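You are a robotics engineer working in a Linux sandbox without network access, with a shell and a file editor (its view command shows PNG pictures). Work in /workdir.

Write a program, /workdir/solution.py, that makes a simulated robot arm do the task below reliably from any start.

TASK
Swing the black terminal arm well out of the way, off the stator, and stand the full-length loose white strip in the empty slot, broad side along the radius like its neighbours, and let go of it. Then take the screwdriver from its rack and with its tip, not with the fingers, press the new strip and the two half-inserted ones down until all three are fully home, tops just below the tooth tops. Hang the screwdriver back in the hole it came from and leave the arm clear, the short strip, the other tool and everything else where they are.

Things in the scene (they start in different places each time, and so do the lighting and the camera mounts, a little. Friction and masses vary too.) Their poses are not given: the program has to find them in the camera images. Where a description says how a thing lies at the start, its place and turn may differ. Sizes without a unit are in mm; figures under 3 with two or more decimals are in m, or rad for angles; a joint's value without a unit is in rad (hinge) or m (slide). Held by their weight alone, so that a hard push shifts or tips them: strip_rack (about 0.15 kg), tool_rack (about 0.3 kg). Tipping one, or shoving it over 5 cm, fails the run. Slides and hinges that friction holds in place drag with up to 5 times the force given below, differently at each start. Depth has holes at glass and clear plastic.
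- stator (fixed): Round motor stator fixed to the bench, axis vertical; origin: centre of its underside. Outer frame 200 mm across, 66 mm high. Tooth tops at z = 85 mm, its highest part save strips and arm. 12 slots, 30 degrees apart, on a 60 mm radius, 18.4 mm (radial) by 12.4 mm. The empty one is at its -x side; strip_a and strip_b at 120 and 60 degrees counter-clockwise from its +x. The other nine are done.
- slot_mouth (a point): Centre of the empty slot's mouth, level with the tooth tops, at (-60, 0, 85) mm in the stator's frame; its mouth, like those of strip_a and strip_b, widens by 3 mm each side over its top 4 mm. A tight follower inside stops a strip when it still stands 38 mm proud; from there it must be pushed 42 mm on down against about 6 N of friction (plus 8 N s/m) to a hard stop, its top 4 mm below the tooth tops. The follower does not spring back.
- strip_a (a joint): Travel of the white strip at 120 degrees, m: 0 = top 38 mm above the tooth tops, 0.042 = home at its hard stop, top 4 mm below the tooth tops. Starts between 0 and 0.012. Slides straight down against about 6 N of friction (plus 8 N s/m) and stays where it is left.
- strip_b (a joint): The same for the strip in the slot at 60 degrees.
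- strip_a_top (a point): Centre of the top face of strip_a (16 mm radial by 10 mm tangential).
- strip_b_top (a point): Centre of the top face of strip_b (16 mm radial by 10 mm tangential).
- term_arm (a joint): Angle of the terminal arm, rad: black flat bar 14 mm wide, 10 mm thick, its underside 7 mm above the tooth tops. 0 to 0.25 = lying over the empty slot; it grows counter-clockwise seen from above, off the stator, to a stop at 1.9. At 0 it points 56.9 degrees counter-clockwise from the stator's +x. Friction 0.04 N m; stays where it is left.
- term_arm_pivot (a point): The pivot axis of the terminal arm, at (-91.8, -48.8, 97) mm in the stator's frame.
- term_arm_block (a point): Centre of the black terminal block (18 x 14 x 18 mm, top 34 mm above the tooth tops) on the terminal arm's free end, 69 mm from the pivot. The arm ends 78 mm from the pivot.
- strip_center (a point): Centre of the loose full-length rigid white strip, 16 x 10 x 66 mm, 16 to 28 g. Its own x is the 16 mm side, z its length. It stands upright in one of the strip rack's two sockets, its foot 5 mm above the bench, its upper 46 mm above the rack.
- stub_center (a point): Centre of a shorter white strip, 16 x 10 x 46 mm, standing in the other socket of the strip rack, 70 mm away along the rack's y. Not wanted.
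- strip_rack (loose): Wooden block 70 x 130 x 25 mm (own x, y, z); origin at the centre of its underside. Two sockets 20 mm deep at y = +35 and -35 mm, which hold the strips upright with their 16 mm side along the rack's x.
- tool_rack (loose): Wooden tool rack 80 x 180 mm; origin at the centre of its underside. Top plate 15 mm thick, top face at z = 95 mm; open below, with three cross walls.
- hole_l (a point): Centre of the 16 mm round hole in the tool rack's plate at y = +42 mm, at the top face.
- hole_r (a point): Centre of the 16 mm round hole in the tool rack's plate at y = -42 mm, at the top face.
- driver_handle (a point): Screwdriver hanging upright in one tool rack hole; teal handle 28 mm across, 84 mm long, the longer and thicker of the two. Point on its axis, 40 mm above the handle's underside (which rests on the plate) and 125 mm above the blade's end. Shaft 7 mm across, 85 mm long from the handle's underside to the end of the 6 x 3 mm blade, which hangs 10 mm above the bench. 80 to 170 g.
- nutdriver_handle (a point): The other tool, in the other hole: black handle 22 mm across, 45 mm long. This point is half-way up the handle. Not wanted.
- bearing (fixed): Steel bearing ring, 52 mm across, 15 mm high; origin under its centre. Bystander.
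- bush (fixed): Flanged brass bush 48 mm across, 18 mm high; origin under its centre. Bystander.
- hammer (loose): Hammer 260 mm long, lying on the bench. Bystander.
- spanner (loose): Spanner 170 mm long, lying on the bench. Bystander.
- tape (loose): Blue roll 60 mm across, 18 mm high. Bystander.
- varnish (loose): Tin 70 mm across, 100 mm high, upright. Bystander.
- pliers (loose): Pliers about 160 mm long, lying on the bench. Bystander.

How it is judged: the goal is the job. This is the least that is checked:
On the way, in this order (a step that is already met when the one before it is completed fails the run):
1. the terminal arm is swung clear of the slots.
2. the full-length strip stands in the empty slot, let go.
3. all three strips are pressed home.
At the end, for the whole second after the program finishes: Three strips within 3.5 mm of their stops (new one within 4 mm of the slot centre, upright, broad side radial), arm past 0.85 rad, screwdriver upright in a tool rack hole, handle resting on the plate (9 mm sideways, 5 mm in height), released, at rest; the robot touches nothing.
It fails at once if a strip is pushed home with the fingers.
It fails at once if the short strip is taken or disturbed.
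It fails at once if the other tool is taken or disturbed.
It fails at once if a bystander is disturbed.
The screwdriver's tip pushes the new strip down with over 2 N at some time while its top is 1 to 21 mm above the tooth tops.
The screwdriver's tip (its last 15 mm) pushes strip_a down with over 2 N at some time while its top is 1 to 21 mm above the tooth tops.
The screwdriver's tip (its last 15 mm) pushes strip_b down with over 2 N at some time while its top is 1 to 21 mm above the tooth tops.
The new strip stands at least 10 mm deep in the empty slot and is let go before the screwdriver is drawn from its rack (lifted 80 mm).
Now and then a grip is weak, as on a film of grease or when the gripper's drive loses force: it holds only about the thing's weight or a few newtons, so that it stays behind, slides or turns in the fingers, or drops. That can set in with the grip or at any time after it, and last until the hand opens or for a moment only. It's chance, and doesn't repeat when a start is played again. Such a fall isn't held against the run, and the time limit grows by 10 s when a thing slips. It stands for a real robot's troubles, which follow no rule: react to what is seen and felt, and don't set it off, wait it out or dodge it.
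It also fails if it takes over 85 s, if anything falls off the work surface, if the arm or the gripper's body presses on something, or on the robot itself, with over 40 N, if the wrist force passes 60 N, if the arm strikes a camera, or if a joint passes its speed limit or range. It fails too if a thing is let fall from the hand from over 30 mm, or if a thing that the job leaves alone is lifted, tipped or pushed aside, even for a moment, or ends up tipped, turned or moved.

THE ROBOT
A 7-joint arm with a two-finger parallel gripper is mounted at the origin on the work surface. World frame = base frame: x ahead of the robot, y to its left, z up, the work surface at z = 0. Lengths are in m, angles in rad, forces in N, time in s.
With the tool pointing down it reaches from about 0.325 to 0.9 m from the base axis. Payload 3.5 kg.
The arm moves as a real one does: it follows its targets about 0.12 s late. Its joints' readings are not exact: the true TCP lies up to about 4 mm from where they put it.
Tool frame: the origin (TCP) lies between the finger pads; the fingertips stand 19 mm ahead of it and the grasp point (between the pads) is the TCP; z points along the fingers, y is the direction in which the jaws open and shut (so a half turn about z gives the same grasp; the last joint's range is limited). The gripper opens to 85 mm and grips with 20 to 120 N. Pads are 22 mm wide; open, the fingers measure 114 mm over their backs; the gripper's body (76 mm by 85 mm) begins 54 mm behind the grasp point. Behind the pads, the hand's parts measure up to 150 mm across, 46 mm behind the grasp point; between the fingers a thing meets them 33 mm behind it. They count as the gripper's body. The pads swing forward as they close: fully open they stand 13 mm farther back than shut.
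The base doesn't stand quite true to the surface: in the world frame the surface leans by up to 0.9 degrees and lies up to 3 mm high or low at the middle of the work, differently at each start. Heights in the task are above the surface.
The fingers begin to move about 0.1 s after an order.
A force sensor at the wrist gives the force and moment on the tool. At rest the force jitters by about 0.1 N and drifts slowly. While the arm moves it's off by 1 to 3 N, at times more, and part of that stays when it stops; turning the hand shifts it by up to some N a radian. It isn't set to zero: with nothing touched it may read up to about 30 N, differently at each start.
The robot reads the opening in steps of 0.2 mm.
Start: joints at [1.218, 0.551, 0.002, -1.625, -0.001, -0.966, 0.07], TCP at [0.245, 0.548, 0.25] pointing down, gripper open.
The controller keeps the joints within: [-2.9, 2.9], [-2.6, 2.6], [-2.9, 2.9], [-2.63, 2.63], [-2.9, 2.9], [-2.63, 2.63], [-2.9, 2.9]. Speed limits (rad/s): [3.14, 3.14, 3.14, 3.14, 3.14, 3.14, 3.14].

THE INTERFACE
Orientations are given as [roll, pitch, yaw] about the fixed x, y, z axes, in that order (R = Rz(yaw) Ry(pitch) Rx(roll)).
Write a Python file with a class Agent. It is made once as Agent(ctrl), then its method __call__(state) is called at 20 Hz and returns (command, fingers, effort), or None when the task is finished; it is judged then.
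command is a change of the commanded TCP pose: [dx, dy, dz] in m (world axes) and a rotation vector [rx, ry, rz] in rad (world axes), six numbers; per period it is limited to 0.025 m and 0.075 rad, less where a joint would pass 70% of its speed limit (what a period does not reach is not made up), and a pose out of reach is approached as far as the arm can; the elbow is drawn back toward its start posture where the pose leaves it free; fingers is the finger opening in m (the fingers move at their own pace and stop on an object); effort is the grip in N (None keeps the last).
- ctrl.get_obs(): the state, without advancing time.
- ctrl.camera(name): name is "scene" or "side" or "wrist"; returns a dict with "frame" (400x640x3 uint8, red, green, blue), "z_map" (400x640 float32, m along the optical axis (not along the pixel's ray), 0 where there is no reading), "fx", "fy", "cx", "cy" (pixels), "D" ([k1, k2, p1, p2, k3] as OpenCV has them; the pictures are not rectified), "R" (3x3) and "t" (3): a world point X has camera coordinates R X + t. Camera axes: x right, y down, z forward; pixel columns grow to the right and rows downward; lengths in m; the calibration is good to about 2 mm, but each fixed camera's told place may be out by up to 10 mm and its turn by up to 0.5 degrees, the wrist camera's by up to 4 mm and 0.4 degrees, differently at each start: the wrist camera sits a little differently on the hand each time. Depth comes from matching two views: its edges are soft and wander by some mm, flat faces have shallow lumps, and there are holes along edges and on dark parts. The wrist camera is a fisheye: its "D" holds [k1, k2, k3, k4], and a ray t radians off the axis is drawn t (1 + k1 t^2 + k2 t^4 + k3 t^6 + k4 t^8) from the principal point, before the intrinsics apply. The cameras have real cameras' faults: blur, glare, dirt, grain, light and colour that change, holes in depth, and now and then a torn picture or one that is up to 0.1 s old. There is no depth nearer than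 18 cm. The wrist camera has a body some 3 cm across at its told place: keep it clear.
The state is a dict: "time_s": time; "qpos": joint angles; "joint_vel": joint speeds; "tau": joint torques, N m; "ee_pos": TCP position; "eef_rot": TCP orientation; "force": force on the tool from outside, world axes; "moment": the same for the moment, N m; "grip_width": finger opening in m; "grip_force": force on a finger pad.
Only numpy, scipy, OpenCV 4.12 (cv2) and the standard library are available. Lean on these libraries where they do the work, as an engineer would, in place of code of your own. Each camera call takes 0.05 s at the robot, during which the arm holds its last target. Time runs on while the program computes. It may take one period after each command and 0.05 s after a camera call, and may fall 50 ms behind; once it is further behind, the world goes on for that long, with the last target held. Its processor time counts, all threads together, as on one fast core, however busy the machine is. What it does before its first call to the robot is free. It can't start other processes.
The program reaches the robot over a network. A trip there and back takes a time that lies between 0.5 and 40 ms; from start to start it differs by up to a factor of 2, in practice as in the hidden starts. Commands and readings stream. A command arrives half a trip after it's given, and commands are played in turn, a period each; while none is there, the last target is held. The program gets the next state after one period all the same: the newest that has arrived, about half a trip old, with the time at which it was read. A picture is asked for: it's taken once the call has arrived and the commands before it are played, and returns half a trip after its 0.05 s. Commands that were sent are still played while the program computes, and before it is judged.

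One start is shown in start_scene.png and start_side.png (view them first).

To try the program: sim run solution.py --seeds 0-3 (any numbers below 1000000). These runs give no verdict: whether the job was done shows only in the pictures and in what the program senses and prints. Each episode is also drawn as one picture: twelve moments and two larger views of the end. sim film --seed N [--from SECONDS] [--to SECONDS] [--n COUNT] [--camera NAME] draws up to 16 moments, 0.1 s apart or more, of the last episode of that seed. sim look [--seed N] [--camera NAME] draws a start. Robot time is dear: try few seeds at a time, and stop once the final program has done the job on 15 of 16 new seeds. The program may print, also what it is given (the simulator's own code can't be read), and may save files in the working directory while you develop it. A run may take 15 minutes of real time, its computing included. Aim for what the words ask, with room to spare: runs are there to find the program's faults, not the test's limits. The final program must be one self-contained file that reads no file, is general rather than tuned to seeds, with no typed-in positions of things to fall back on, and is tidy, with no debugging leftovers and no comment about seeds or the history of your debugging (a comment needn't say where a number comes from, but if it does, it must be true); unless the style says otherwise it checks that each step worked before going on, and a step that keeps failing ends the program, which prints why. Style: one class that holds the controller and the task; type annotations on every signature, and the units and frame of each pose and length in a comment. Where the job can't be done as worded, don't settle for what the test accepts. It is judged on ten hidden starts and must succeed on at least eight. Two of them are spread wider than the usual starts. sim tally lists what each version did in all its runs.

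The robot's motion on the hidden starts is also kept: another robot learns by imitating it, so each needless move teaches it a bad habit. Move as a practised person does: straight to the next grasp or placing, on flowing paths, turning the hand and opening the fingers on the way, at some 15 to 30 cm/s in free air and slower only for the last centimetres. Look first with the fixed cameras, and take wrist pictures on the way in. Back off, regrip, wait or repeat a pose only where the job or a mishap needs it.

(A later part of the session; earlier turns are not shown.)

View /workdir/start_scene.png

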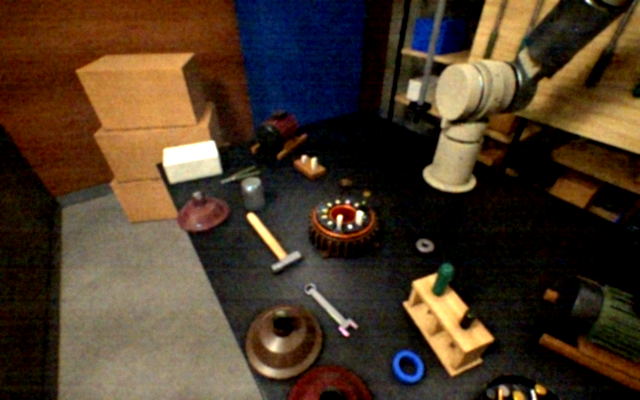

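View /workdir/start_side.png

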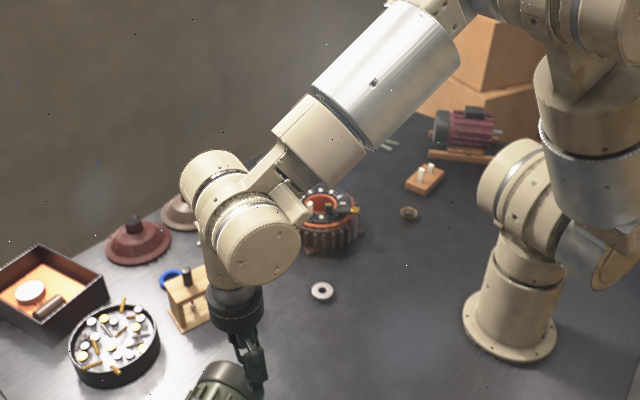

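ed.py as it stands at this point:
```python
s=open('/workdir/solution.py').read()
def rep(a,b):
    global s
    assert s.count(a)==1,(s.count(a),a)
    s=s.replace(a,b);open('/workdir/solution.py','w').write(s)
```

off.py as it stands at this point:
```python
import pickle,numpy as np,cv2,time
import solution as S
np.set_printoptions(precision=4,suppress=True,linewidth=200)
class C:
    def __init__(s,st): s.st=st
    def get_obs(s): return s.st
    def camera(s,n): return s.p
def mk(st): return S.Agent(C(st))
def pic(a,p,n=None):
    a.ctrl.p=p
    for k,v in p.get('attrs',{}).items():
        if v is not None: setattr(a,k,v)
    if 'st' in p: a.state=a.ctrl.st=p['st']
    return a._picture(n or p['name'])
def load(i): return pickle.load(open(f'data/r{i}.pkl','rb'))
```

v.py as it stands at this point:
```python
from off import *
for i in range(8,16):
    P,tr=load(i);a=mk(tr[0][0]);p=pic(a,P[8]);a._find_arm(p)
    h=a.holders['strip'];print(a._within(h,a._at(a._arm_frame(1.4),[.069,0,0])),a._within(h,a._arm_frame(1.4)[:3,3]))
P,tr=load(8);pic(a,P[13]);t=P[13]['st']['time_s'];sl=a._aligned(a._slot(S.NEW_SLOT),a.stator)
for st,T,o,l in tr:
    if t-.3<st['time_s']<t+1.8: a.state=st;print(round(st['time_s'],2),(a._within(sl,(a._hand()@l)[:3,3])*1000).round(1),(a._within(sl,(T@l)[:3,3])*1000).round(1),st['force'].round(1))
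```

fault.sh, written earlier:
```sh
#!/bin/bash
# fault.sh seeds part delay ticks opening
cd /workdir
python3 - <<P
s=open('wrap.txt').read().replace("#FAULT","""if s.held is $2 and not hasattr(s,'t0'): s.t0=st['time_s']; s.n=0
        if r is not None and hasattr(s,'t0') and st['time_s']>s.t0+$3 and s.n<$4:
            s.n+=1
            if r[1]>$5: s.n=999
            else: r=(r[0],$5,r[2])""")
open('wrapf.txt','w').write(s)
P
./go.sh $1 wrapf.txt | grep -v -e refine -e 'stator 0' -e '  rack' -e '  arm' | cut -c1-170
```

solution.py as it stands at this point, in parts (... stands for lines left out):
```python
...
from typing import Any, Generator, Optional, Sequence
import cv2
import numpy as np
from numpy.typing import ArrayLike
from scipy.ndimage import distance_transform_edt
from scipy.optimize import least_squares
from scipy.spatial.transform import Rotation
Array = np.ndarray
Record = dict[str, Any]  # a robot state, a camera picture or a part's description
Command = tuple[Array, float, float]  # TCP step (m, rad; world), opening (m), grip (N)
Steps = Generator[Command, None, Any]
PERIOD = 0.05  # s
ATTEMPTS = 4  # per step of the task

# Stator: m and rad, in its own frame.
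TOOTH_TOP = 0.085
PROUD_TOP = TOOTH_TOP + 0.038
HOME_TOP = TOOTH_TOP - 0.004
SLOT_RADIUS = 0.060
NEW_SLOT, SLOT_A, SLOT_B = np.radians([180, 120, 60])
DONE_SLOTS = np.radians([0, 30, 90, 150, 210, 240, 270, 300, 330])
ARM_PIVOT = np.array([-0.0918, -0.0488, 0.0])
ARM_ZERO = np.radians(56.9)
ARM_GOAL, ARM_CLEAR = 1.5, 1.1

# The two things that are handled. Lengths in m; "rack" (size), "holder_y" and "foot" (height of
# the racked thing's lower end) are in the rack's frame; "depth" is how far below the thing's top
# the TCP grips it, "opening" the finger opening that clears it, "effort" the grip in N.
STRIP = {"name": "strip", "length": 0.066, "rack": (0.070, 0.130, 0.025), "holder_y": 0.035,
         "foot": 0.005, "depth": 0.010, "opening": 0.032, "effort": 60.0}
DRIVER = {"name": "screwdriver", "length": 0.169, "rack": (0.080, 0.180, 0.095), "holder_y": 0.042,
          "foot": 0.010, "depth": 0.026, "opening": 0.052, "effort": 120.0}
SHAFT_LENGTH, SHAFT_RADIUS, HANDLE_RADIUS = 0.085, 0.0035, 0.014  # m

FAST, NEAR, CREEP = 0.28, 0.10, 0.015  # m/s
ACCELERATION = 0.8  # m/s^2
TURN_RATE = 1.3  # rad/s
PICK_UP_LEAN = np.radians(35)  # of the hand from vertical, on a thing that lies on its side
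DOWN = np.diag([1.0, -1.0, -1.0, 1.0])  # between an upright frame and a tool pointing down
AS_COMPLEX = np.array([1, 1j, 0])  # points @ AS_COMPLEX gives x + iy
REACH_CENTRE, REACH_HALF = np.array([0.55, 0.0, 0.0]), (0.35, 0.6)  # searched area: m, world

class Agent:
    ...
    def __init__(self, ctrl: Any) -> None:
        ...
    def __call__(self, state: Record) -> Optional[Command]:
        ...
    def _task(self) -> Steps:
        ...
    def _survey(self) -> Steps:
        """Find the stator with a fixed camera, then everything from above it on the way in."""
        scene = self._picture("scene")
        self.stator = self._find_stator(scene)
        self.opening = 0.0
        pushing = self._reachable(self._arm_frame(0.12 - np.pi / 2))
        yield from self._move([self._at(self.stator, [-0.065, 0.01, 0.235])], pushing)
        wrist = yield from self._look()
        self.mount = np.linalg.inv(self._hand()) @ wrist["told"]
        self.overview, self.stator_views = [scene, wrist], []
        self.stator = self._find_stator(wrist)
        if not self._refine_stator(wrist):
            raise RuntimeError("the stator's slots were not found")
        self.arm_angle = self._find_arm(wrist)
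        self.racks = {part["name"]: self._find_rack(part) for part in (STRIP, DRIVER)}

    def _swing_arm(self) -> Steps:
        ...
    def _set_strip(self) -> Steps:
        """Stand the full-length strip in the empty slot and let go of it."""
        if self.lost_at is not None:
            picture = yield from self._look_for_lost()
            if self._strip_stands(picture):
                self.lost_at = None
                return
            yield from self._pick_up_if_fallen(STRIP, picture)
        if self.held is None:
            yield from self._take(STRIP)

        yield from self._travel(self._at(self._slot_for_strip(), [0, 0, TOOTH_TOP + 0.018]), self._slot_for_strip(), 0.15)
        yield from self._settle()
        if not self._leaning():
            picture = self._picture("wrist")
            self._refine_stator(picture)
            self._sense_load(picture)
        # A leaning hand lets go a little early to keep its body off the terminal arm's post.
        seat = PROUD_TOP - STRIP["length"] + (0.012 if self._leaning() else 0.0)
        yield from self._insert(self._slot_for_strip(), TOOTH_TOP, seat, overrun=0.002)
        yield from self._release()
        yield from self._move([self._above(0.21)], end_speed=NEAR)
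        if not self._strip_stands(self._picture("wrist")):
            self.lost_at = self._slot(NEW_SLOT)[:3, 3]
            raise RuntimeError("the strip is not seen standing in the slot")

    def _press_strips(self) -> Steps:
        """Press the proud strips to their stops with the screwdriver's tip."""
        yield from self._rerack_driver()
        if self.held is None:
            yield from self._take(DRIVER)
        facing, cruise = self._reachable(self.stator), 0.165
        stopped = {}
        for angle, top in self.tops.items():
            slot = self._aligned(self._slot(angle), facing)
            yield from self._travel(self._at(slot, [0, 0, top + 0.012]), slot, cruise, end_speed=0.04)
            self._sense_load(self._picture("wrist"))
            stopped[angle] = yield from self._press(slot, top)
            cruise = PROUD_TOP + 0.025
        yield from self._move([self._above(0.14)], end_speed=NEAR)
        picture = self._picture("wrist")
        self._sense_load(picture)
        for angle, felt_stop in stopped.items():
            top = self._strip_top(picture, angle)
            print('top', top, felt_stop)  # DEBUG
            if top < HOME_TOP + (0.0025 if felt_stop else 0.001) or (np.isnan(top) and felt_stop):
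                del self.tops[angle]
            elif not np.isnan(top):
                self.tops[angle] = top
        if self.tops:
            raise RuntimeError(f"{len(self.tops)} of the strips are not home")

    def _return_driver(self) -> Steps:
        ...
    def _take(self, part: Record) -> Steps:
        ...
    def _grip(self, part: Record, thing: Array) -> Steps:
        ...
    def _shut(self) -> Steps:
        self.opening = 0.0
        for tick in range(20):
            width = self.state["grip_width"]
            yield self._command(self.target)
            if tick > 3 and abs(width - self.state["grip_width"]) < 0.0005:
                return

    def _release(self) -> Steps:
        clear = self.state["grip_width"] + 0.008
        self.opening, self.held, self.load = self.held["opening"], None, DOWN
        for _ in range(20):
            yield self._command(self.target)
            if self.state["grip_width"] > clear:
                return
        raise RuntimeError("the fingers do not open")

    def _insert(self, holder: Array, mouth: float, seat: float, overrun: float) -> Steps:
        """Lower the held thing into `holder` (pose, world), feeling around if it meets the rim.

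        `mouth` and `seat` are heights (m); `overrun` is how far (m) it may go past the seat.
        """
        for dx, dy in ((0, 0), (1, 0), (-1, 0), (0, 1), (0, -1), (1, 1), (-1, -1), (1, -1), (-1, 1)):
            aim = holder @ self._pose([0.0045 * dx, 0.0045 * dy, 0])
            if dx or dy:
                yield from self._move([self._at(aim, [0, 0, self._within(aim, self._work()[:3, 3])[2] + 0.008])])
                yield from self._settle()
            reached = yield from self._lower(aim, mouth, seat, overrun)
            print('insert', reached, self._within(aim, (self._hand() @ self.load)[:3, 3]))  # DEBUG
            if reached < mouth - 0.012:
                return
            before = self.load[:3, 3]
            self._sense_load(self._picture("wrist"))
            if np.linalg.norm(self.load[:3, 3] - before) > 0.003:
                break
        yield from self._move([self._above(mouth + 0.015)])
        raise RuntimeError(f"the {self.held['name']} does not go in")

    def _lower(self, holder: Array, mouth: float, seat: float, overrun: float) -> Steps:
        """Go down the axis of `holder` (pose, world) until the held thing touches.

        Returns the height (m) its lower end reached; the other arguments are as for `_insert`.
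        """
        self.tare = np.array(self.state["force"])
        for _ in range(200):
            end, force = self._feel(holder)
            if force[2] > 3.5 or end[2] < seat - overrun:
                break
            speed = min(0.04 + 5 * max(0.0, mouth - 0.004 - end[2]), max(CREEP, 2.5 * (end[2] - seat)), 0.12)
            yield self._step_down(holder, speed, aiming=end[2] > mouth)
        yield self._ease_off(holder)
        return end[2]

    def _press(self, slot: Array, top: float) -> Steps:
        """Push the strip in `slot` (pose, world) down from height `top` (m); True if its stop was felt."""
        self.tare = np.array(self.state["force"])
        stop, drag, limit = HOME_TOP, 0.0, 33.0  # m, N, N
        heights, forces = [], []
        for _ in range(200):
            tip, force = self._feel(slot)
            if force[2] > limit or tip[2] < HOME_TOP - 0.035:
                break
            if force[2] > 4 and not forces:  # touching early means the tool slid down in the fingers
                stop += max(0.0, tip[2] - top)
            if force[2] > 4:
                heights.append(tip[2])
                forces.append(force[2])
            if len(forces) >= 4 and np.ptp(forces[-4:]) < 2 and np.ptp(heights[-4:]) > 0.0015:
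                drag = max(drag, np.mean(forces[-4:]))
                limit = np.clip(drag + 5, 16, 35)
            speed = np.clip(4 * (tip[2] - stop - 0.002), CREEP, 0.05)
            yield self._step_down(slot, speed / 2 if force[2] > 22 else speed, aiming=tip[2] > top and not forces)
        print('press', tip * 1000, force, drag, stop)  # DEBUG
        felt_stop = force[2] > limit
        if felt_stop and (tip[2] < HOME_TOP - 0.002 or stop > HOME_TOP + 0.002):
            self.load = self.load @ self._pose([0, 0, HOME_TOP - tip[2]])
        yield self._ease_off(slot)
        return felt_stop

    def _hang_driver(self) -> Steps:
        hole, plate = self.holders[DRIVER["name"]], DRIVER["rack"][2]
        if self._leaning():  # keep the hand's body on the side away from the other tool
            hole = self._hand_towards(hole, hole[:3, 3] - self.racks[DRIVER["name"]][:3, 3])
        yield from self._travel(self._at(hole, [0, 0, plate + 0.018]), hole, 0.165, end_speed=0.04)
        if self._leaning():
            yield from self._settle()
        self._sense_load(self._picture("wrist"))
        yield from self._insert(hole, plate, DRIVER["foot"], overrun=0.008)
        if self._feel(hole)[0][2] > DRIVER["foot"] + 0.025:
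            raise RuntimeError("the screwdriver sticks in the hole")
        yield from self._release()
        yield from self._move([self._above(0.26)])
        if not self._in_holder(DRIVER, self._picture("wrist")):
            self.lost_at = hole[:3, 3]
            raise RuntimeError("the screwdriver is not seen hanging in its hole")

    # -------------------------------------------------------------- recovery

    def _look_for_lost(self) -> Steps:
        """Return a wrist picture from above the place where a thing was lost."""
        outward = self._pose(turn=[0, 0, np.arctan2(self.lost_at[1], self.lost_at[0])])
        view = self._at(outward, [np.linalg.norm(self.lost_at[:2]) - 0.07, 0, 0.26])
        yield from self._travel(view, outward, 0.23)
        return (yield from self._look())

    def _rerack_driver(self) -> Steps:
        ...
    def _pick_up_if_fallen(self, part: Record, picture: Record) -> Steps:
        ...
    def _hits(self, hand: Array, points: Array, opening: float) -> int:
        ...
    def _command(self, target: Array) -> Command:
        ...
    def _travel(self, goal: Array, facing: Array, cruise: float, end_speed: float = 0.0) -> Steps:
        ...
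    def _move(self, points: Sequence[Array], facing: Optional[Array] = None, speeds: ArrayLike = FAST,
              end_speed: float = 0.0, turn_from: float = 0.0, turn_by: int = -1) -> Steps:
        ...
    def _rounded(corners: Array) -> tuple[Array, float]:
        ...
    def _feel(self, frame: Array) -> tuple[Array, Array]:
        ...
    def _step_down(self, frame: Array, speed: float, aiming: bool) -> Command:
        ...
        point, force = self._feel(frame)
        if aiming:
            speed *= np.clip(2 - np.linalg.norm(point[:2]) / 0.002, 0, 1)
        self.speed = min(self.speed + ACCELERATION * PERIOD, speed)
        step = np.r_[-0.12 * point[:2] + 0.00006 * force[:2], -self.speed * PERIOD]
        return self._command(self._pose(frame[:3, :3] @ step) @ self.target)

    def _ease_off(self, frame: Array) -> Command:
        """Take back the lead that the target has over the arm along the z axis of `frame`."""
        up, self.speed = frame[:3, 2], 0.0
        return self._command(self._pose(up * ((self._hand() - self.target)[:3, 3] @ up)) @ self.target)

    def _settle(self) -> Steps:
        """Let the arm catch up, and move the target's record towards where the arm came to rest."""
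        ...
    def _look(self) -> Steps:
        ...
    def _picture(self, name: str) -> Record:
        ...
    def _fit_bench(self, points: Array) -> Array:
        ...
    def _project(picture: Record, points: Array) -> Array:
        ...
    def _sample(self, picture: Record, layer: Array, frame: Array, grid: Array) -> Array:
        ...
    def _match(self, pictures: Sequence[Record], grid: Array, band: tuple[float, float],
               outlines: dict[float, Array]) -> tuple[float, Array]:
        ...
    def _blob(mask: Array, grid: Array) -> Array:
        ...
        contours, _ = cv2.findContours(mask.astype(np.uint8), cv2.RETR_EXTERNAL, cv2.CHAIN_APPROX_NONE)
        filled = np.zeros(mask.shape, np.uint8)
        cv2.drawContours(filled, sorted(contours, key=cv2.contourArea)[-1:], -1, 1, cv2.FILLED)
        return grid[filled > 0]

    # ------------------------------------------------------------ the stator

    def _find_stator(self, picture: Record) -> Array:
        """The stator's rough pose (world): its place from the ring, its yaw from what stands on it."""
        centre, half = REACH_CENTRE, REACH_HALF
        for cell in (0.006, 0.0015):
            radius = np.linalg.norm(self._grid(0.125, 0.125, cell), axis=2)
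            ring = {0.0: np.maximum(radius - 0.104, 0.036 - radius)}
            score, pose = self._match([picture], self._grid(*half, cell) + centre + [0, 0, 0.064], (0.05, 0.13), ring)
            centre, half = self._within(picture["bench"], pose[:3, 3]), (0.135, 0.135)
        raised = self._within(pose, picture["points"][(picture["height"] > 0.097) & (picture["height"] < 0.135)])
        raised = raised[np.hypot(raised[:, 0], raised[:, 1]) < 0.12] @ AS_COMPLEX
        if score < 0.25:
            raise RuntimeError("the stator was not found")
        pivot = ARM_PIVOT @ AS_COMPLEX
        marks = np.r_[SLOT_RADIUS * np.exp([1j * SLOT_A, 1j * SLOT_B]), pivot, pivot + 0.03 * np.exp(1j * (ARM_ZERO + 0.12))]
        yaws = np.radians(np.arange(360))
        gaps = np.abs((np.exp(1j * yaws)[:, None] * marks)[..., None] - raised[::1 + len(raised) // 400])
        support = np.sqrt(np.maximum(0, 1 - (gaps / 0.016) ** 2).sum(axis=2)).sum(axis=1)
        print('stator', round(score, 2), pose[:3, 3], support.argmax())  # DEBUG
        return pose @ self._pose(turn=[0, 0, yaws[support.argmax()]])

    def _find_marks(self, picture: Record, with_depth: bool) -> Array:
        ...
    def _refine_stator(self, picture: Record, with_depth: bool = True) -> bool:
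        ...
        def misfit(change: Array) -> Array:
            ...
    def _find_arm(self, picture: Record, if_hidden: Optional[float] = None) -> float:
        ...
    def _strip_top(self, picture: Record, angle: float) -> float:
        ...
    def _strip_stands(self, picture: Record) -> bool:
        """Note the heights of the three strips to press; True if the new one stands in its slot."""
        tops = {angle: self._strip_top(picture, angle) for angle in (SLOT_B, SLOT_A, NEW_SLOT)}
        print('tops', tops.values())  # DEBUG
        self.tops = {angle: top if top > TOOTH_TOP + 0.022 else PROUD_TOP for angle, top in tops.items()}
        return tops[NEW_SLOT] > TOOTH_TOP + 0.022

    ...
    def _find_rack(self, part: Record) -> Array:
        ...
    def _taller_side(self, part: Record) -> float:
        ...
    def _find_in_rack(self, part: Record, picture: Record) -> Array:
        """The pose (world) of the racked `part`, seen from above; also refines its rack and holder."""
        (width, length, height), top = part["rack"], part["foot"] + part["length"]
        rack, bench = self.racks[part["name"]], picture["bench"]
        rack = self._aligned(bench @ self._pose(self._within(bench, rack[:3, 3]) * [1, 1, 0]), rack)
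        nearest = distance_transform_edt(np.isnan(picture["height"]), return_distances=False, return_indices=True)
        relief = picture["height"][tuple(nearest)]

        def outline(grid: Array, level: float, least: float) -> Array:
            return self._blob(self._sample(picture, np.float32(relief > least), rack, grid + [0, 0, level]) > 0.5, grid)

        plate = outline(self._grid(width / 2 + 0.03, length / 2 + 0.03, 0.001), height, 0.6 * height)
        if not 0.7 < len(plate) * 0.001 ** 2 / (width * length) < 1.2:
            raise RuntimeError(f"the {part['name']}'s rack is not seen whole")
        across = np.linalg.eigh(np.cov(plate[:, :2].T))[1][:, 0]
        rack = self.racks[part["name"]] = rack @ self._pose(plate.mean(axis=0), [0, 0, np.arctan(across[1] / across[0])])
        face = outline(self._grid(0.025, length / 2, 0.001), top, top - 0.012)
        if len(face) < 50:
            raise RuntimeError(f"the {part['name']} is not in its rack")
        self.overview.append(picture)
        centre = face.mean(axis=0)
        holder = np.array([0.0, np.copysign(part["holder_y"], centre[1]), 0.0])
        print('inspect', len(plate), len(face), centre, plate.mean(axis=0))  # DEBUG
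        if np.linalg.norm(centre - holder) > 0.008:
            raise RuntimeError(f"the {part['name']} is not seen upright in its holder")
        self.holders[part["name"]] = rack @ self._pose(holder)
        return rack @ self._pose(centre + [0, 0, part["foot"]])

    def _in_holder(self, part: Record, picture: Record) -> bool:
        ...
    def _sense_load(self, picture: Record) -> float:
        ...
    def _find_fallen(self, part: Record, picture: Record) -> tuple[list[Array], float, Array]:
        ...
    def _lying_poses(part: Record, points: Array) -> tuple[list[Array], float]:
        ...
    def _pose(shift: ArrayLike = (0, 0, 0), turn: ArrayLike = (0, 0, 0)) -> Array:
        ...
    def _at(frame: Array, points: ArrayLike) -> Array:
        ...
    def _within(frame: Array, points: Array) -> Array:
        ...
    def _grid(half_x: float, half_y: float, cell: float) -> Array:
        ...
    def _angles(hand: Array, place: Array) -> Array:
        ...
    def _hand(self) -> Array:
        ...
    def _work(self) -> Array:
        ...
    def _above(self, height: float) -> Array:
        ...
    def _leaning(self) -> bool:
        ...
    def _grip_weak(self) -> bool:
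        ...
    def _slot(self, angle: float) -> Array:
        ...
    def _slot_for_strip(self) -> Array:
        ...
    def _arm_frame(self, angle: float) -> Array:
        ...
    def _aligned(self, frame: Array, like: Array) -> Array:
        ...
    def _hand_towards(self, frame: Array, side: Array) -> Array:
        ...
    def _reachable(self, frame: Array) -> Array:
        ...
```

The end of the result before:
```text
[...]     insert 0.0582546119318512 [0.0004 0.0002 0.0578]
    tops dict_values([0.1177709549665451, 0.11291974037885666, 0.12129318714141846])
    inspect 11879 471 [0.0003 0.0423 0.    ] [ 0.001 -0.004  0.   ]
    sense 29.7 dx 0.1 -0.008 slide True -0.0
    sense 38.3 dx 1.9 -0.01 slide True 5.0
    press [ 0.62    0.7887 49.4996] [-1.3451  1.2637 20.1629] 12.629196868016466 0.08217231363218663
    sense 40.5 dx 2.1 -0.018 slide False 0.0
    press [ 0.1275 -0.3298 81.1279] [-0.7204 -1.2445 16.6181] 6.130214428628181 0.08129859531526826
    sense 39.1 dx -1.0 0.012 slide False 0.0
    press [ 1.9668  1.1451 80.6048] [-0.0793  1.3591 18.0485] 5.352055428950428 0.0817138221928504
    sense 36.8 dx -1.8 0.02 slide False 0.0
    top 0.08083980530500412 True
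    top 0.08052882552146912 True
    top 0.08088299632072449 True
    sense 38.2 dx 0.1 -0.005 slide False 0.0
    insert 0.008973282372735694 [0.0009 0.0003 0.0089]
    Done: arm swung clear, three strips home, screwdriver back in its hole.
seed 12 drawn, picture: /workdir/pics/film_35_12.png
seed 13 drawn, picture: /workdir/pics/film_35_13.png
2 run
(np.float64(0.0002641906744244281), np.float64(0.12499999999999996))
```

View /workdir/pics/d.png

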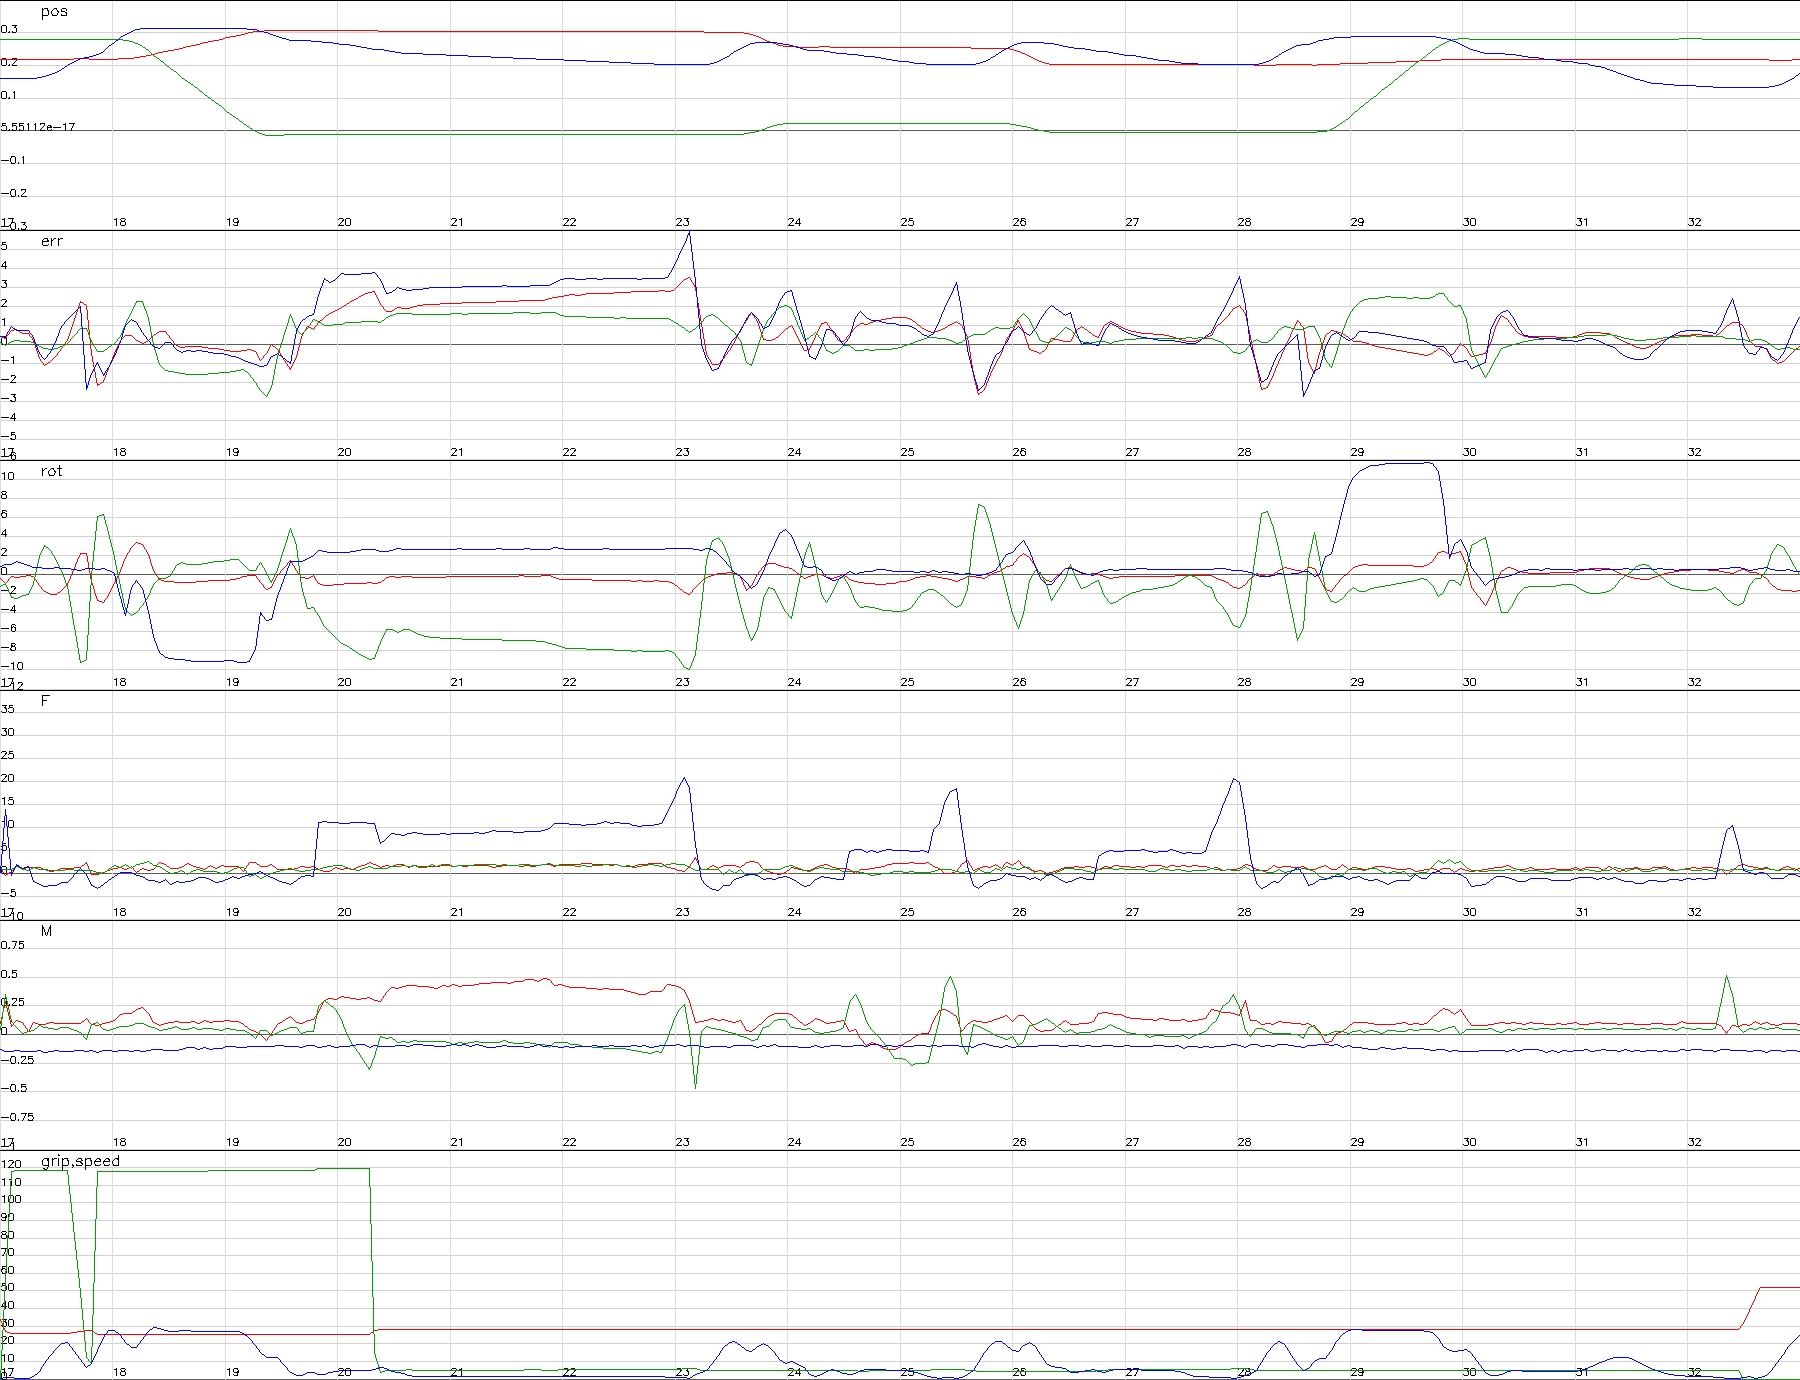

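```bash
cd /workdir; python3 - <<'E'
import ed
from ed import rep
a=ed.s.index("        stopped = {}\n");b=ed.s.index("        if self.tops:\n")
rep(ed.s[a:b],'''        for angle, top in list(self.tops.items()):
            slot = self._aligned(self._slot(angle), facing)
            yield from self._travel(self._at(slot, [0, 0, top + 0.012]), slot, cruise, end_speed=0.04)
            self._sense_load(self._picture("wrist"))
            if (yield from self._press(slot, top)):
                del self.tops[angle]
            cruise = PROUD_TOP + 0.025
        yield from self._move([self._above(0.15)], end_speed=NEAR)
        picture = self._picture("wrist")
        self._sense_load(picture)
        for angle in PRESS_ORDER:
            top = self._strip_top(picture, angle)  # where unseen, what was felt stands
            print('top', top)  # DEBUG
            if top > HOME_TOP + 0.0022:
                self.tops[angle] = top
            elif top < HOME_TOP + 0.001:
                self.tops.pop(angle, None)
''')
rep("for angle in (SLOT_B, SLOT_A, NEW_SLOT)}","for angle in PRESS_ORDER}")
rep("DONE_SLOTS = ","PRESS_ORDER = (SLOT_B, SLOT_A, NEW_SLOT)  # from the last one the wrist camera sees all three\nDONE_SLOTS = ")
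rep("""HOME_TOP, 0.0, 33.0  # m, N, N
""","""HOME_TOP, 0.0, 32.0  # m, N, N
        room = self.load[2, 3] + PALM_DEPTH - DRIVER["length"]  # m that the tool could slide up in the fingers
""")
rep("tip[2] < HOME_TOP - 0.035","tip[2] < HOME_TOP - room - 0.005")
rep("16, 35)","16, 34)")
rep("""        yield self._ease_off(slot)
        return felt_stop
""","""        if felt_stop and HOME_TOP - tip[2] > max(room - 0.005, 0.005):
            yield from self._regrip_pinned(slot)
        yield self._ease_off(slot)
        return felt_stop
""")
rep("""    def _look_for_lost(self)""",'''    def _regrip_pinned(self, slot: Array) -> Steps:
        """Renew a grip that gave way, while the palm still pins the screwdriver to `slot` (pose, world)."""
        yield self._ease_off(slot, share=0.5)
        yield from self._open(2 * HANDLE_RADIUS + 0.012)
        yield from self._shut()

    def _look_for_lost(self)''')
a=ed.s.index("    def _release(self)");b=ed.s.index("    def _insert(")
rep(ed.s[a:b],'''    def _open(self, opening: float) -> Steps:
        """Start opening the fingers to `opening` (m) and wait until they are off what they held."""
        clear, self.opening = self.state["grip_width"] + 0.008, opening
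        for _ in range(20):
            yield self._command(self.target)
            if self.state["grip_width"] > clear:
                return
        raise RuntimeError("the fingers do not open")

    def _release(self) -> Steps:
        part, self.held, self.load = self.held, None, DOWN
        yield from self._open(part["opening"])

''')
rep('''frame: Array) -> Command:
        """Take back the lead that the target has over the arm along the z axis of `frame`."""''','''frame: Array, share: float = 1.0) -> Command:
        """Take back `share` of the target's lead over the arm along the z axis of `frame` (pose, world)."""''')
rep("self._pose(up * ((self._hand()","self._pose(share * up * ((self._hand()")
rep("\nFAST, NEAR","PALM_DEPTH = 0.054  # m behind the TCP\n\nFAST, NEAR")
rep("if force[2] > 3.5 or end[2]","if force[2] > (3.5 if end[2] < seat + 0.005 else 5.0) or end[2]")
rep('DRIVER["foot"] + 0.025','DRIVER["foot"] + 0.015')
rep('self._in_holder(DRIVER, self._picture("wrist"))','self._in_holder(DRIVER, (yield from self._look()))')
rep("self._above(0.21)","self._above(0.225)")
rep("height, 0.6 * height)","height, 0.8 * height)")
rep("""/ (width * length) < 1.2:
""","""/ (width * length) < 1.2:
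            self.racks[part["name"]] = self._find_rack(part)
""")
rep("""        self.overview.append(picture)
""","")
rep("""        plate = outline(""","""        self.overview.append(picture)
        plate = outline(""")
a=ed.s.index('        scene = self._picture("scene")');b=ed.s.index("        self.arm_angle = self._find_arm(wrist)")
rep(ed.s[a:b],'''        if not self.overview:
            fixed = [self._picture(name) for name in ("scene", "side")]
            self.stator = self._find_stator(fixed)
            self.overview = fixed[:1]
        self.opening, expected = 0.0, self.stator[:2, 3]
        pushing = self._reachable(self._arm_frame(ARM_START - np.pi / 2))
        yield from self._move([self._at(self.stator, [-0.065, 0.01, 0.235])], pushing)
        wrist = yield from self._look()
        self.mount = np.linalg.inv(self._hand()) @ wrist["told"]
        self.overview.append(wrist)
        self.stator, self.stator_views = self._find_stator([wrist]), []
        if np.linalg.norm(self.stator[:2, 3] - expected) > 0.06 or not self._refine_stator(wrist):
            raise RuntimeError("the stator's slots were not seen from above")
''')
rep("ARM_GOAL, ARM_CLEAR = 1.5, 1.1","ARM_START, ARM_CLEAR, ARM_GOAL = 0.125, 1.1, 1.5  # middle of its start range, off the stator, aim")
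rep("(ARM_ZERO + 0.12)","(ARM_ZERO + ARM_START)")
a=ed.s.index('    def _find_stator(');b=ed.s.index("        pivot = ARM_PIVOT @")
rep(ed.s[a:b],'''    def _match_ring(self, picture: Record, centre: Array, half: tuple[float, float], cell: float) -> tuple[float, Array]:
        """Score and pose (world) of the stator's ring within `half` of `centre` (m, bench frame), to `cell` m."""
        radius = np.linalg.norm(self._grid(0.125, 0.125, cell), axis=2)
        ring = {0.0: np.maximum(radius - 0.104, 0.036 - radius)}
        return self._match([picture], self._grid(*half, cell) + centre + [0, 0, 0.064], (0.05, 0.13), ring)

    def _find_stator(self, pictures: Sequence[Record]) -> Array:
        """The stator's rough pose (world): its place from the ring, its yaw from what stands on it."""
        matches = [(*self._match_ring(picture, REACH_CENTRE, REACH_HALF, 0.006), picture) for picture in pictures]
        score, pose, picture = max(matches, key=lambda match: match[0])
        if score < 0.25:
            raise RuntimeError("the stator was not found")
        _, pose = self._match_ring(picture, self._within(picture["bench"], pose[:3, 3]), (0.135, 0.135), 0.0015)
        raised = self._within(pose, picture["points"][(picture["height"] > 0.097) & (picture["height"] < 0.135)])
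        raised = raised[np.hypot(raised[:, 0], raised[:, 1]) < 0.12] @ AS_COMPLEX
''')
E
cat > v.py <<'E'
from off import *
for i in range(16):
    P,tr=load(i);a=mk(tr[0][0]);p=pic(a,P[0]);T=P[3]['attrs']['stator']
    s=a._find_stator([p]);print('   true',T[:2,3],np.degrees(np.arctan2(T[1,0],T[0,0])).round(),end=' ')
    p['height'][np.linalg.norm(p['points'][...,:2]-T[:2,3],axis=2)<.14]=0
    print('second',round(a._match_ring(p,S.REACH_CENTRE,S.REACH_HALF,.006)[0],2))
    ov=[pic(a,P[0]),pic(a,P[1])];a.overview=ov
    for part in (S.STRIP,S.DRIVER):
        r=a._find_rack(part)
        for p in ov: p['height'][np.linalg.norm(p['points'][...,:2]-r[:2,3],axis=2)<.12]=0
        try:a._find_rack(part)
        except RuntimeError: pass
E
python3 v.py | paste - - - - - - | cut -c1-260
```

```bash
cd /workdir; F="grep -v -e inspect -e sense -e tops -e drawn"; ./fault.sh 14 DRIVER 3.0 400 0.02797 | $F;  ./fault.sh 8,9 STRIP 1.3 4 0.02 | $F; ./fault.sh 10 DRIVER 1.9 5 0.036 | $F; ./fault.sh 0,2 DRIVER 1.6 5 0.036 | $F; ./fault.sh 15 DRIVER 0 40 0.0285 | $F;  ./fault.sh 3 STRIP 0 40 0.0105 | $F
```

```text
stator 0.64 [0.592  0.1395 0.0111] 30	   true [0.5919 0.135 ] 28.0 second 0.25	rack 0.94 [0.452  0.3989 0.0126]	rack 0.47 [ 0.718  -0.28    0.0034]	rack 0.7 [ 0.438  -0.245   0.0029]	rack 0.39 [ 0.809  -0.567  -0.0006]
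stator 0.48 [ 0.667  -0.0615 -0.0083] 346	   true [ 0.6653 -0.0612] -14.0 second 0.29	rack 0.8 [ 0.445  -0.266   0.0038]	rack 0.43 [ 0.683  -0.259   0.0021]	rack 0.74 [0.613  0.308  0.0031]	rack 0.36 [ 0.459  -0.553   0.0034]
stator 0.6 [ 0.6085  0.1275 -0.0092] 356	   true [0.6062 0.1171] -6.0 second 0.33	rack 0.85 [0.403  0.294  0.0049]	rack 0.47 [ 0.683  -0.259   0.0018]	rack 0.68 [ 0.55   -0.238   0.0011]	rack 0.37 [ 0.809  -0.567  -0.0001]
stator 0.54 [ 0.6054 -0.0375 -0.006 ] 358	   true [ 0.5981 -0.0499] -6.0 second 0.28	rack 0.84 [ 0.4729 -0.252  -0.0005]	rack 0.47 [ 0.6549 -0.308   0.0026]	rack 0.8 [0.5989 0.2309 0.0058]	rack 0.36 [ 0.6549 -0.308   0.0026]
stator 0.57 [0.5889 0.0675 0.0104] 355	   true [0.5918 0.0631] -6.0 second 0.29	rack 0.96 [0.501  0.364  0.0034]	rack 0.47 [ 0.711  -0.308   0.0022]	rack 0.74 [ 0.431  -0.21    0.0034]	rack 0.37 [ 0.452  -0.546   0.0032]
stator 0.53 [ 0.6895 -0.0555  0.0023] 356	   true [ 0.6857 -0.0639] -6.0 second 0.3	rack 0.85 [ 0.543  -0.28   -0.0026]	rack 0.46 [ 0.697  -0.266  -0.0016]	rack 0.74 [0.606  0.287  0.0044]	rack 0.35 [ 0.459  -0.56   -0.0063]
stator 0.53 [ 0.5455 -0.0195  0.0027] 322	   true [ 0.535  -0.0302] -40.0 second 0.25	rack 0.78 [0.543 0.224 0.011]	rack 0.44 [ 0.564  -0.315   0.0077]	rack 0.55 [ 0.571  -0.336   0.0076]	rack 0.32 [ 0.739  -0.217   0.0075]
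stator 0.38 [ 0.607  -0.0195  0.0034] 342	   true [ 0.5973 -0.0456] -20.0 second 0.26	rack 0.77 [ 0.445  -0.301   0.0005]	rack 0.42 [0.8229 0.3639 0.013 ]	rack 0.81 [0.634  0.2589 0.0099]	rack 0.35 [ 0.452  -0.546  -0.0029]
stator 0.52 [ 0.6325 -0.0045  0.0029] 336	   true [ 0.6208 -0.0145] -26.0 second 0.22	rack 0.75 [0.417  0.385  0.0037]	rack 0.44 [ 0.69   -0.28    0.0047]	rack 0.73 [ 0.487  -0.203   0.0051]	rack 0.36 [ 0.452  -0.553   0.0061]
stator 0.55 [ 0.598   0.024  -0.0023] 319	   true [0.602  0.0157] -40.0 second 0.28	rack 0.84 [ 0.487  -0.224   0.0061]	rack 0.43 [0.816 0.203 0.001]	rack 0.7 [0.564  0.301  0.0011]	rack 0.33 [ 0.697  -0.28    0.0058]
stator 0.52 [ 0.6265 -0.0315 -0.0011] 8	   true [ 0.619  -0.0447] 6.0 second 0.24	rack 0.87 [0.62   0.259  0.0051]	rack 0.44 [ 0.718  -0.294  -0.0001]	rack 0.73 [ 0.466  -0.322   0.0005]	rack 0.37 [ 0.452  -0.546  -0.0014]
stator 0.52 [ 0.646  -0.054  -0.0018] 17	   true [ 0.6449 -0.0614] 13.0 second 0.25	rack 0.89 [ 0.445   0.329  -0.0065]	rack 0.46 [ 0.711  -0.2729  0.0029]	rack 0.7 [ 0.438  -0.252   0.0001]	rack 0.37 [ 0.8089 -0.5669  0.0072]
stator 0.49 [ 0.6534 -0.1274 -0.0007] 331	   true [ 0.6502 -0.1419] -32.0 second 0.27	rack 0.88 [ 0.4939 -0.364   0.0075]	rack 0.44 [ 0.8439 -0.301   0.0133]	rack 0.68 [0.5849 0.231  0.0057]	rack 0.33 [ 0.4589 -0.567   0.008 ]
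stator 0.55 [ 0.6475 -0.0255  0.0034] 327	   true [ 0.6506 -0.0353] -34.0 second 0.28	rack 0.83 [ 0.592  -0.252   0.0061]	rack 0.44 [ 0.389  -0.588   0.0072]	rack 0.67 [0.606  0.245  0.0057]	rack 0.35 [ 0.746  -0.252   0.0056]
stator 0.58 [ 0.685   0.0225 -0.0035] 13	   true [0.6808 0.0066] 11.0 second 0.29	rack 0.73 [ 0.5289 -0.252   0.0029]	rack 0.47 [ 0.7809 -0.574   0.0076]	rack 0.78 [0.5569 0.224  0.0019]	rack 0.39 [ 0.7249 -0.217   0.0057]
stator 0.44 [ 0.5875 -0.036  -0.0121] 6	   true [ 0.5894 -0.0438] 4.0 second 0.24	rack 0.87 [0.501 0.217 0.007]	rack 0.45 [0.816  0.203  0.0078]	rack 0.66 [ 0.417  -0.322  -0.0017]	rack 0.36 [ 0.445  -0.5529 -0.0053]
```

```text
seed 14: stopped at 22.97 s: the arm or the gripper's body pressed on something with over 40 N (gripper body on driver_c2) (22.97 s, 0.07 s of it while the program comput
  peaks : {'wrist_N': 20.19, 'joint_speed': 0.35}
    insert 0.05733456724524124 [0.0003 0.     0.057 ]
    press [ 0.8618 -0.2427 55.5879] [-0.5394 -0.5323 17.4433] 12.405895104968819 0.08104012422674667
1 run
seed 8: ran (51.53 s, 0.12 s of it while the program computed)
  peaks : {'wrist_N': 15.42, 'joint_speed': 0.34}
    11.8 s, set strip: the strip is not in the fingers
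    lying 169 [0.4966 0.186  0.0143] [-0.5357  0.8444 -0.0084] -0.030595872299449614 0.029503331109623894 -0.03230837376383113 0.030535932864356262 0.003535846629564965
    insert 0.0804932803738088 [ 0.0024 -0.0001  0.0802]
    insert 0.08027213776399757 [ 0.0026 -0.0002  0.0801]
    insert 0.08007778481406048 [ 0.0019 -0.0002  0.0798]
    insert 0.08023369605653263 [0.0019 0.0003 0.08  ]
    insert 0.08023572416756304 [0.0017 0.0001 0.08  ]
    insert 0.08019225475003897 [0.0018 0.0002 0.08  ]
    insert 0.08018637240816476 [0.0017 0.0003 0.0801]
    insert 0.08010271123039112 [0.0017 0.0003 0.08  ]
    insert 0.08015023801924273 [ 0.0023 -0.      0.0799]
    32.6 s, set strip: the strip does not go in
    insert 0.07976620892153649 [0.002  0.0004 0.0796]
    insert 0.07997452427938921 [ 0.0019 -0.0001  0.0799]
    insert 0.07987454081478791 [ 0.0019 -0.0001  0.0797]
    insert 0.08011545369822827 [0.0018 0.0002 0.0799]
    insert 0.08016183942733414 [0.0017 0.0001 0.0799]
    insert 0.0801466513704454 [0.0019 0.0004 0.0799]
    insert 0.08014344890574099 [0.0017 0.0003 0.08  ]
    insert 0.08006906516303368 [0.0016 0.0002 0.0799]
    insert 0.08015362376994119 [ 0.0023 -0.0001  0.0799]
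    41.4 s, set strip: the strip does not go in
    insert 0.07976498891221218 [0.0019 0.0007 0.079 ]
    insert 0.07994918337530421 [0.002  0.     0.0798]
    insert 0.07987669588409671 [ 0.0019 -0.      0.0796]
    insert 0.08011945753398189 [0.0017 0.0002 0.0799]
    insert 0.08014568209287191 [0.0017 0.0001 0.0799]
    insert 0.08014486702048793 [0.0019 0.0005 0.0799]
    insert 0.08012185576437418 [0.0017 0.0004 0.08  ]
    insert 0.08005012295763327 [0.0018 0.0002 0.0799]
    insert 0.08014739159282805 [0.0023 0.     0.0799]
    50.1 s, set strip: the strip does not go in
    Stopped: 'set strip' failed 4 times.
seed 9: ran (14.83 s, 0.25 s of it while the program computed)
  peaks : {'wrist_N': 3.17, 'joint_speed': 0.4}
    11.5 s, set strip: the strip is not in the fingers
    lying 107 [ 0.4926 -0.0488  0.0187] [-0.8185  0.5721  0.0531] -0.03412516891026634 0.027891742322307057 -0.03687328047360461 0.030599991294391442 0.002679017732471663
    12.6 s, set strip: the fallen strip lies where the fingers cannot get at it
    lying 106 [ 0.4939 -0.0495  0.0192] [-0.8229  0.5678  0.0219] -0.03309670422761833 0.027537649293839336 -0.03582355346331244 0.02985078710430549 0.002699512514849476
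    13.0 s, set strip: the fallen strip lies where the fingers cannot get at it
    lying 102 [ 0.4939 -0.0493  0.0193] [-0.8245  0.5644  0.0413] -0.03419365971393906 0.02793984084120898 -0.03549181285691408 0.029373485919284292 0.0024197210578626362
    13.4 s, set strip: the fallen strip lies where the fingers cannot get at it
    Stopped: 'set strip' failed 4 times.
2 run
seed 10: ran (61.03 s, 0.28 s of it while the program computed)
  peaks : {'wrist_N': 22.06, 'joint_speed': 0.62}
    insert 0.057446893893441826 [0.0003 0.0001 0.0571]
    20.3 s, press strips: the screwdriver is not in the fingers
    lying 538 [0.6941 0.1539 0.0265] [-0.3898 -0.9198  0.0441] -0.030402698650489123 0.04955720851196429 -0.11489810536750458 0.050609033369747466 0.006865786067143523
    25.6 s, press strips: the screwdriver is not in the fingers
    lying 583 [0.6501 0.1836 0.0261] [-0.3787 -0.9226  0.0735] -0.0215157307542638 0.056096486057017024 -0.10755432482593717 0.058820996798389855 0.006145896978657343
    insert 0.009921396558665741 [-0.0016 -0.0004  0.0099]
    39.5 s, press strips: the screwdriver is not seen hanging in its hole
    press [ 0.9354 -0.1698 81.3444] [-1.2526  0.9214 17.3689] 8.218481623252908 0.081
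    press [ 1.356  -0.2602 81.3473] [ 0.0064  1.1127 18.9495] 8.56586018857421 0.081
    press [ 1.6915 -0.3704 81.0265] [ 0.0999  0.6843 16.7761] 5.830314453051974 0.081
    top 0.08059288561344147
    top 0.08082751929759979
    top 0.07998642325401306
    insert 0.009968508426663702 [ 0.0003 -0.0011  0.0099]
    Done: arm swung clear, three strips home, screwdriver back in its hole.
1 run
seed 0: ran (23.57 s, 0.3 s of it while the program computed)
  peaks : {'wrist_N': 5.6, 'joint_speed': 0.46}
    insert 0.05818232914197391 [ 0.0001 -0.0001  0.0579]
    20.4 s, press strips: the screwdriver is not in the fingers
    lying 523 [ 0.6342 -0.2066  0.027 ] [-0.8179 -0.568  -0.0922] -0.054782274961566936 0.024286346531263048 -0.056796114814906706 0.11617245588215183 0.00662293904281352
    21.4 s, press strips: the fallen screwdriver lies where the fingers cannot get at it
    lying 449 [ 0.6647 -0.2562  0.0263] [-0.4819 -0.8712 -0.0937] -0.05508705924229608 0.02391398105106593 -0.057418922378437987 0.11450188183256109 0.00567307383203007
    21.8 s, press strips: the fallen screwdriver lies where the fingers cannot get at it
    lying 447 [ 0.6651 -0.2569  0.0262] [-0.4615 -0.8822 -0.093 ] -0.05527477628085574 0.02417004605499511 -0.05756460858698269 0.11393598593965112 0.005851312068997809
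    22.1 s, press strips: the fallen screwdriver lies where the fingers cannot get at it
    Stopped: 'press strips' failed 4 times.
seed 2: ran (22.27 s, 0.31 s of it while the program computed)
  peaks : {'wrist_N': 5.53, 'joint_speed': 0.45}
    insert 0.05837458801981988 [0.0002 0.0001 0.0581]
    19.1 s, press strips: the screwdriver is not in the fingers
    lying 601 [ 0.6372 -0.0628  0.0252] [-0.3738 -0.9224 -0.0971] -0.05358128477662663 0.02819308800551472 -0.05616361377837998 0.10717444447245789 0.006589501273498186
    20.0 s, press strips: the fallen screwdriver lies where the fingers cannot get at it
    lying 597 [ 0.648  -0.0677  0.025 ] [-0.3645 -0.9259 -0.0991] -0.05491201904794113 0.023667583750407784 -0.0567703628687441 0.1105461979601394 0.006457989625619669
    20.5 s, press strips: the fallen screwdriver lies where the fingers cannot get at it
    lying 597 [ 0.6527 -0.0693  0.0251] [-0.3669 -0.925  -0.0985] -0.05379080131725456 0.02607868228657391 -0.056288103123992676 0.11320717230670142 0.00645077692910378
    20.8 s, press strips: the fallen screwdriver lies where the fingers cannot get at it
    Stopped: 'press strips' failed 4 times.
2 run
seed 15: ran (36.79 s, 0.07 s of it while the program computed)
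  peaks : {'wrist_N': 22.79, 'joint_speed': 0.49}
    insert 0.0580165337267155 [ 0.0004 -0.0001  0.0575]
    18.8 s, press strips: the screwdriver slips in the fingers
    press [ 0.9819  0.0275 81.8966] [-0.8754  1.0725 20.7892] 13.046513431867382 0.08160267273899066
    press [ 0.3993  0.0237 82.0547] [-0.3555  0.5801 16.9212] 11.389609586127063 0.08180627239468657
    press [ 1.6283 -0.0947 81.6012] [-0.4935  2.2196 20.0557] 6.222966702484574 0.08183438348363375
    top 0.080991730093956
    top 0.0806570053100586
    top 0.08033958822488785
    insert 0.009948340558282696 [ 0.0007 -0.0005  0.0099]
    Done: arm swung clear, three strips home, screwdriver back in its hole.
1 run
seed 3: ran (36.02 s, 0.07 s of it while the program computed)
  peaks : {'wrist_N': 20.5, 'joint_speed': 0.34}
    10.8 s, set strip: the strip slips in the fingers
    insert 0.05837583139449453 [ 0.0002 -0.0002  0.058 ]
    press [ 0.7125  0.3775 82.2273] [-0.4255  2.0256 18.7905] 12.86413698448138 0.08149620597198304
    press [ 0.5809  0.3673 82.3263] [-0.6985  0.9177 16.9303] 11.623995523175665 0.08222019194120349
    press [ 1.9986  0.2733 81.9933] [ 0.3682  1.4092 17.3727] 6.131740938135463 0.08199258869188342
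    top 0.08067671209573746
    top 0.08071663975715637
    top 0.08119065314531326
    insert 0.00996929656253068 [0.0013 0.0001 0.0099]
    Done: arm swung clear, three strips home, screwdriver back in its hole.
1 run
```

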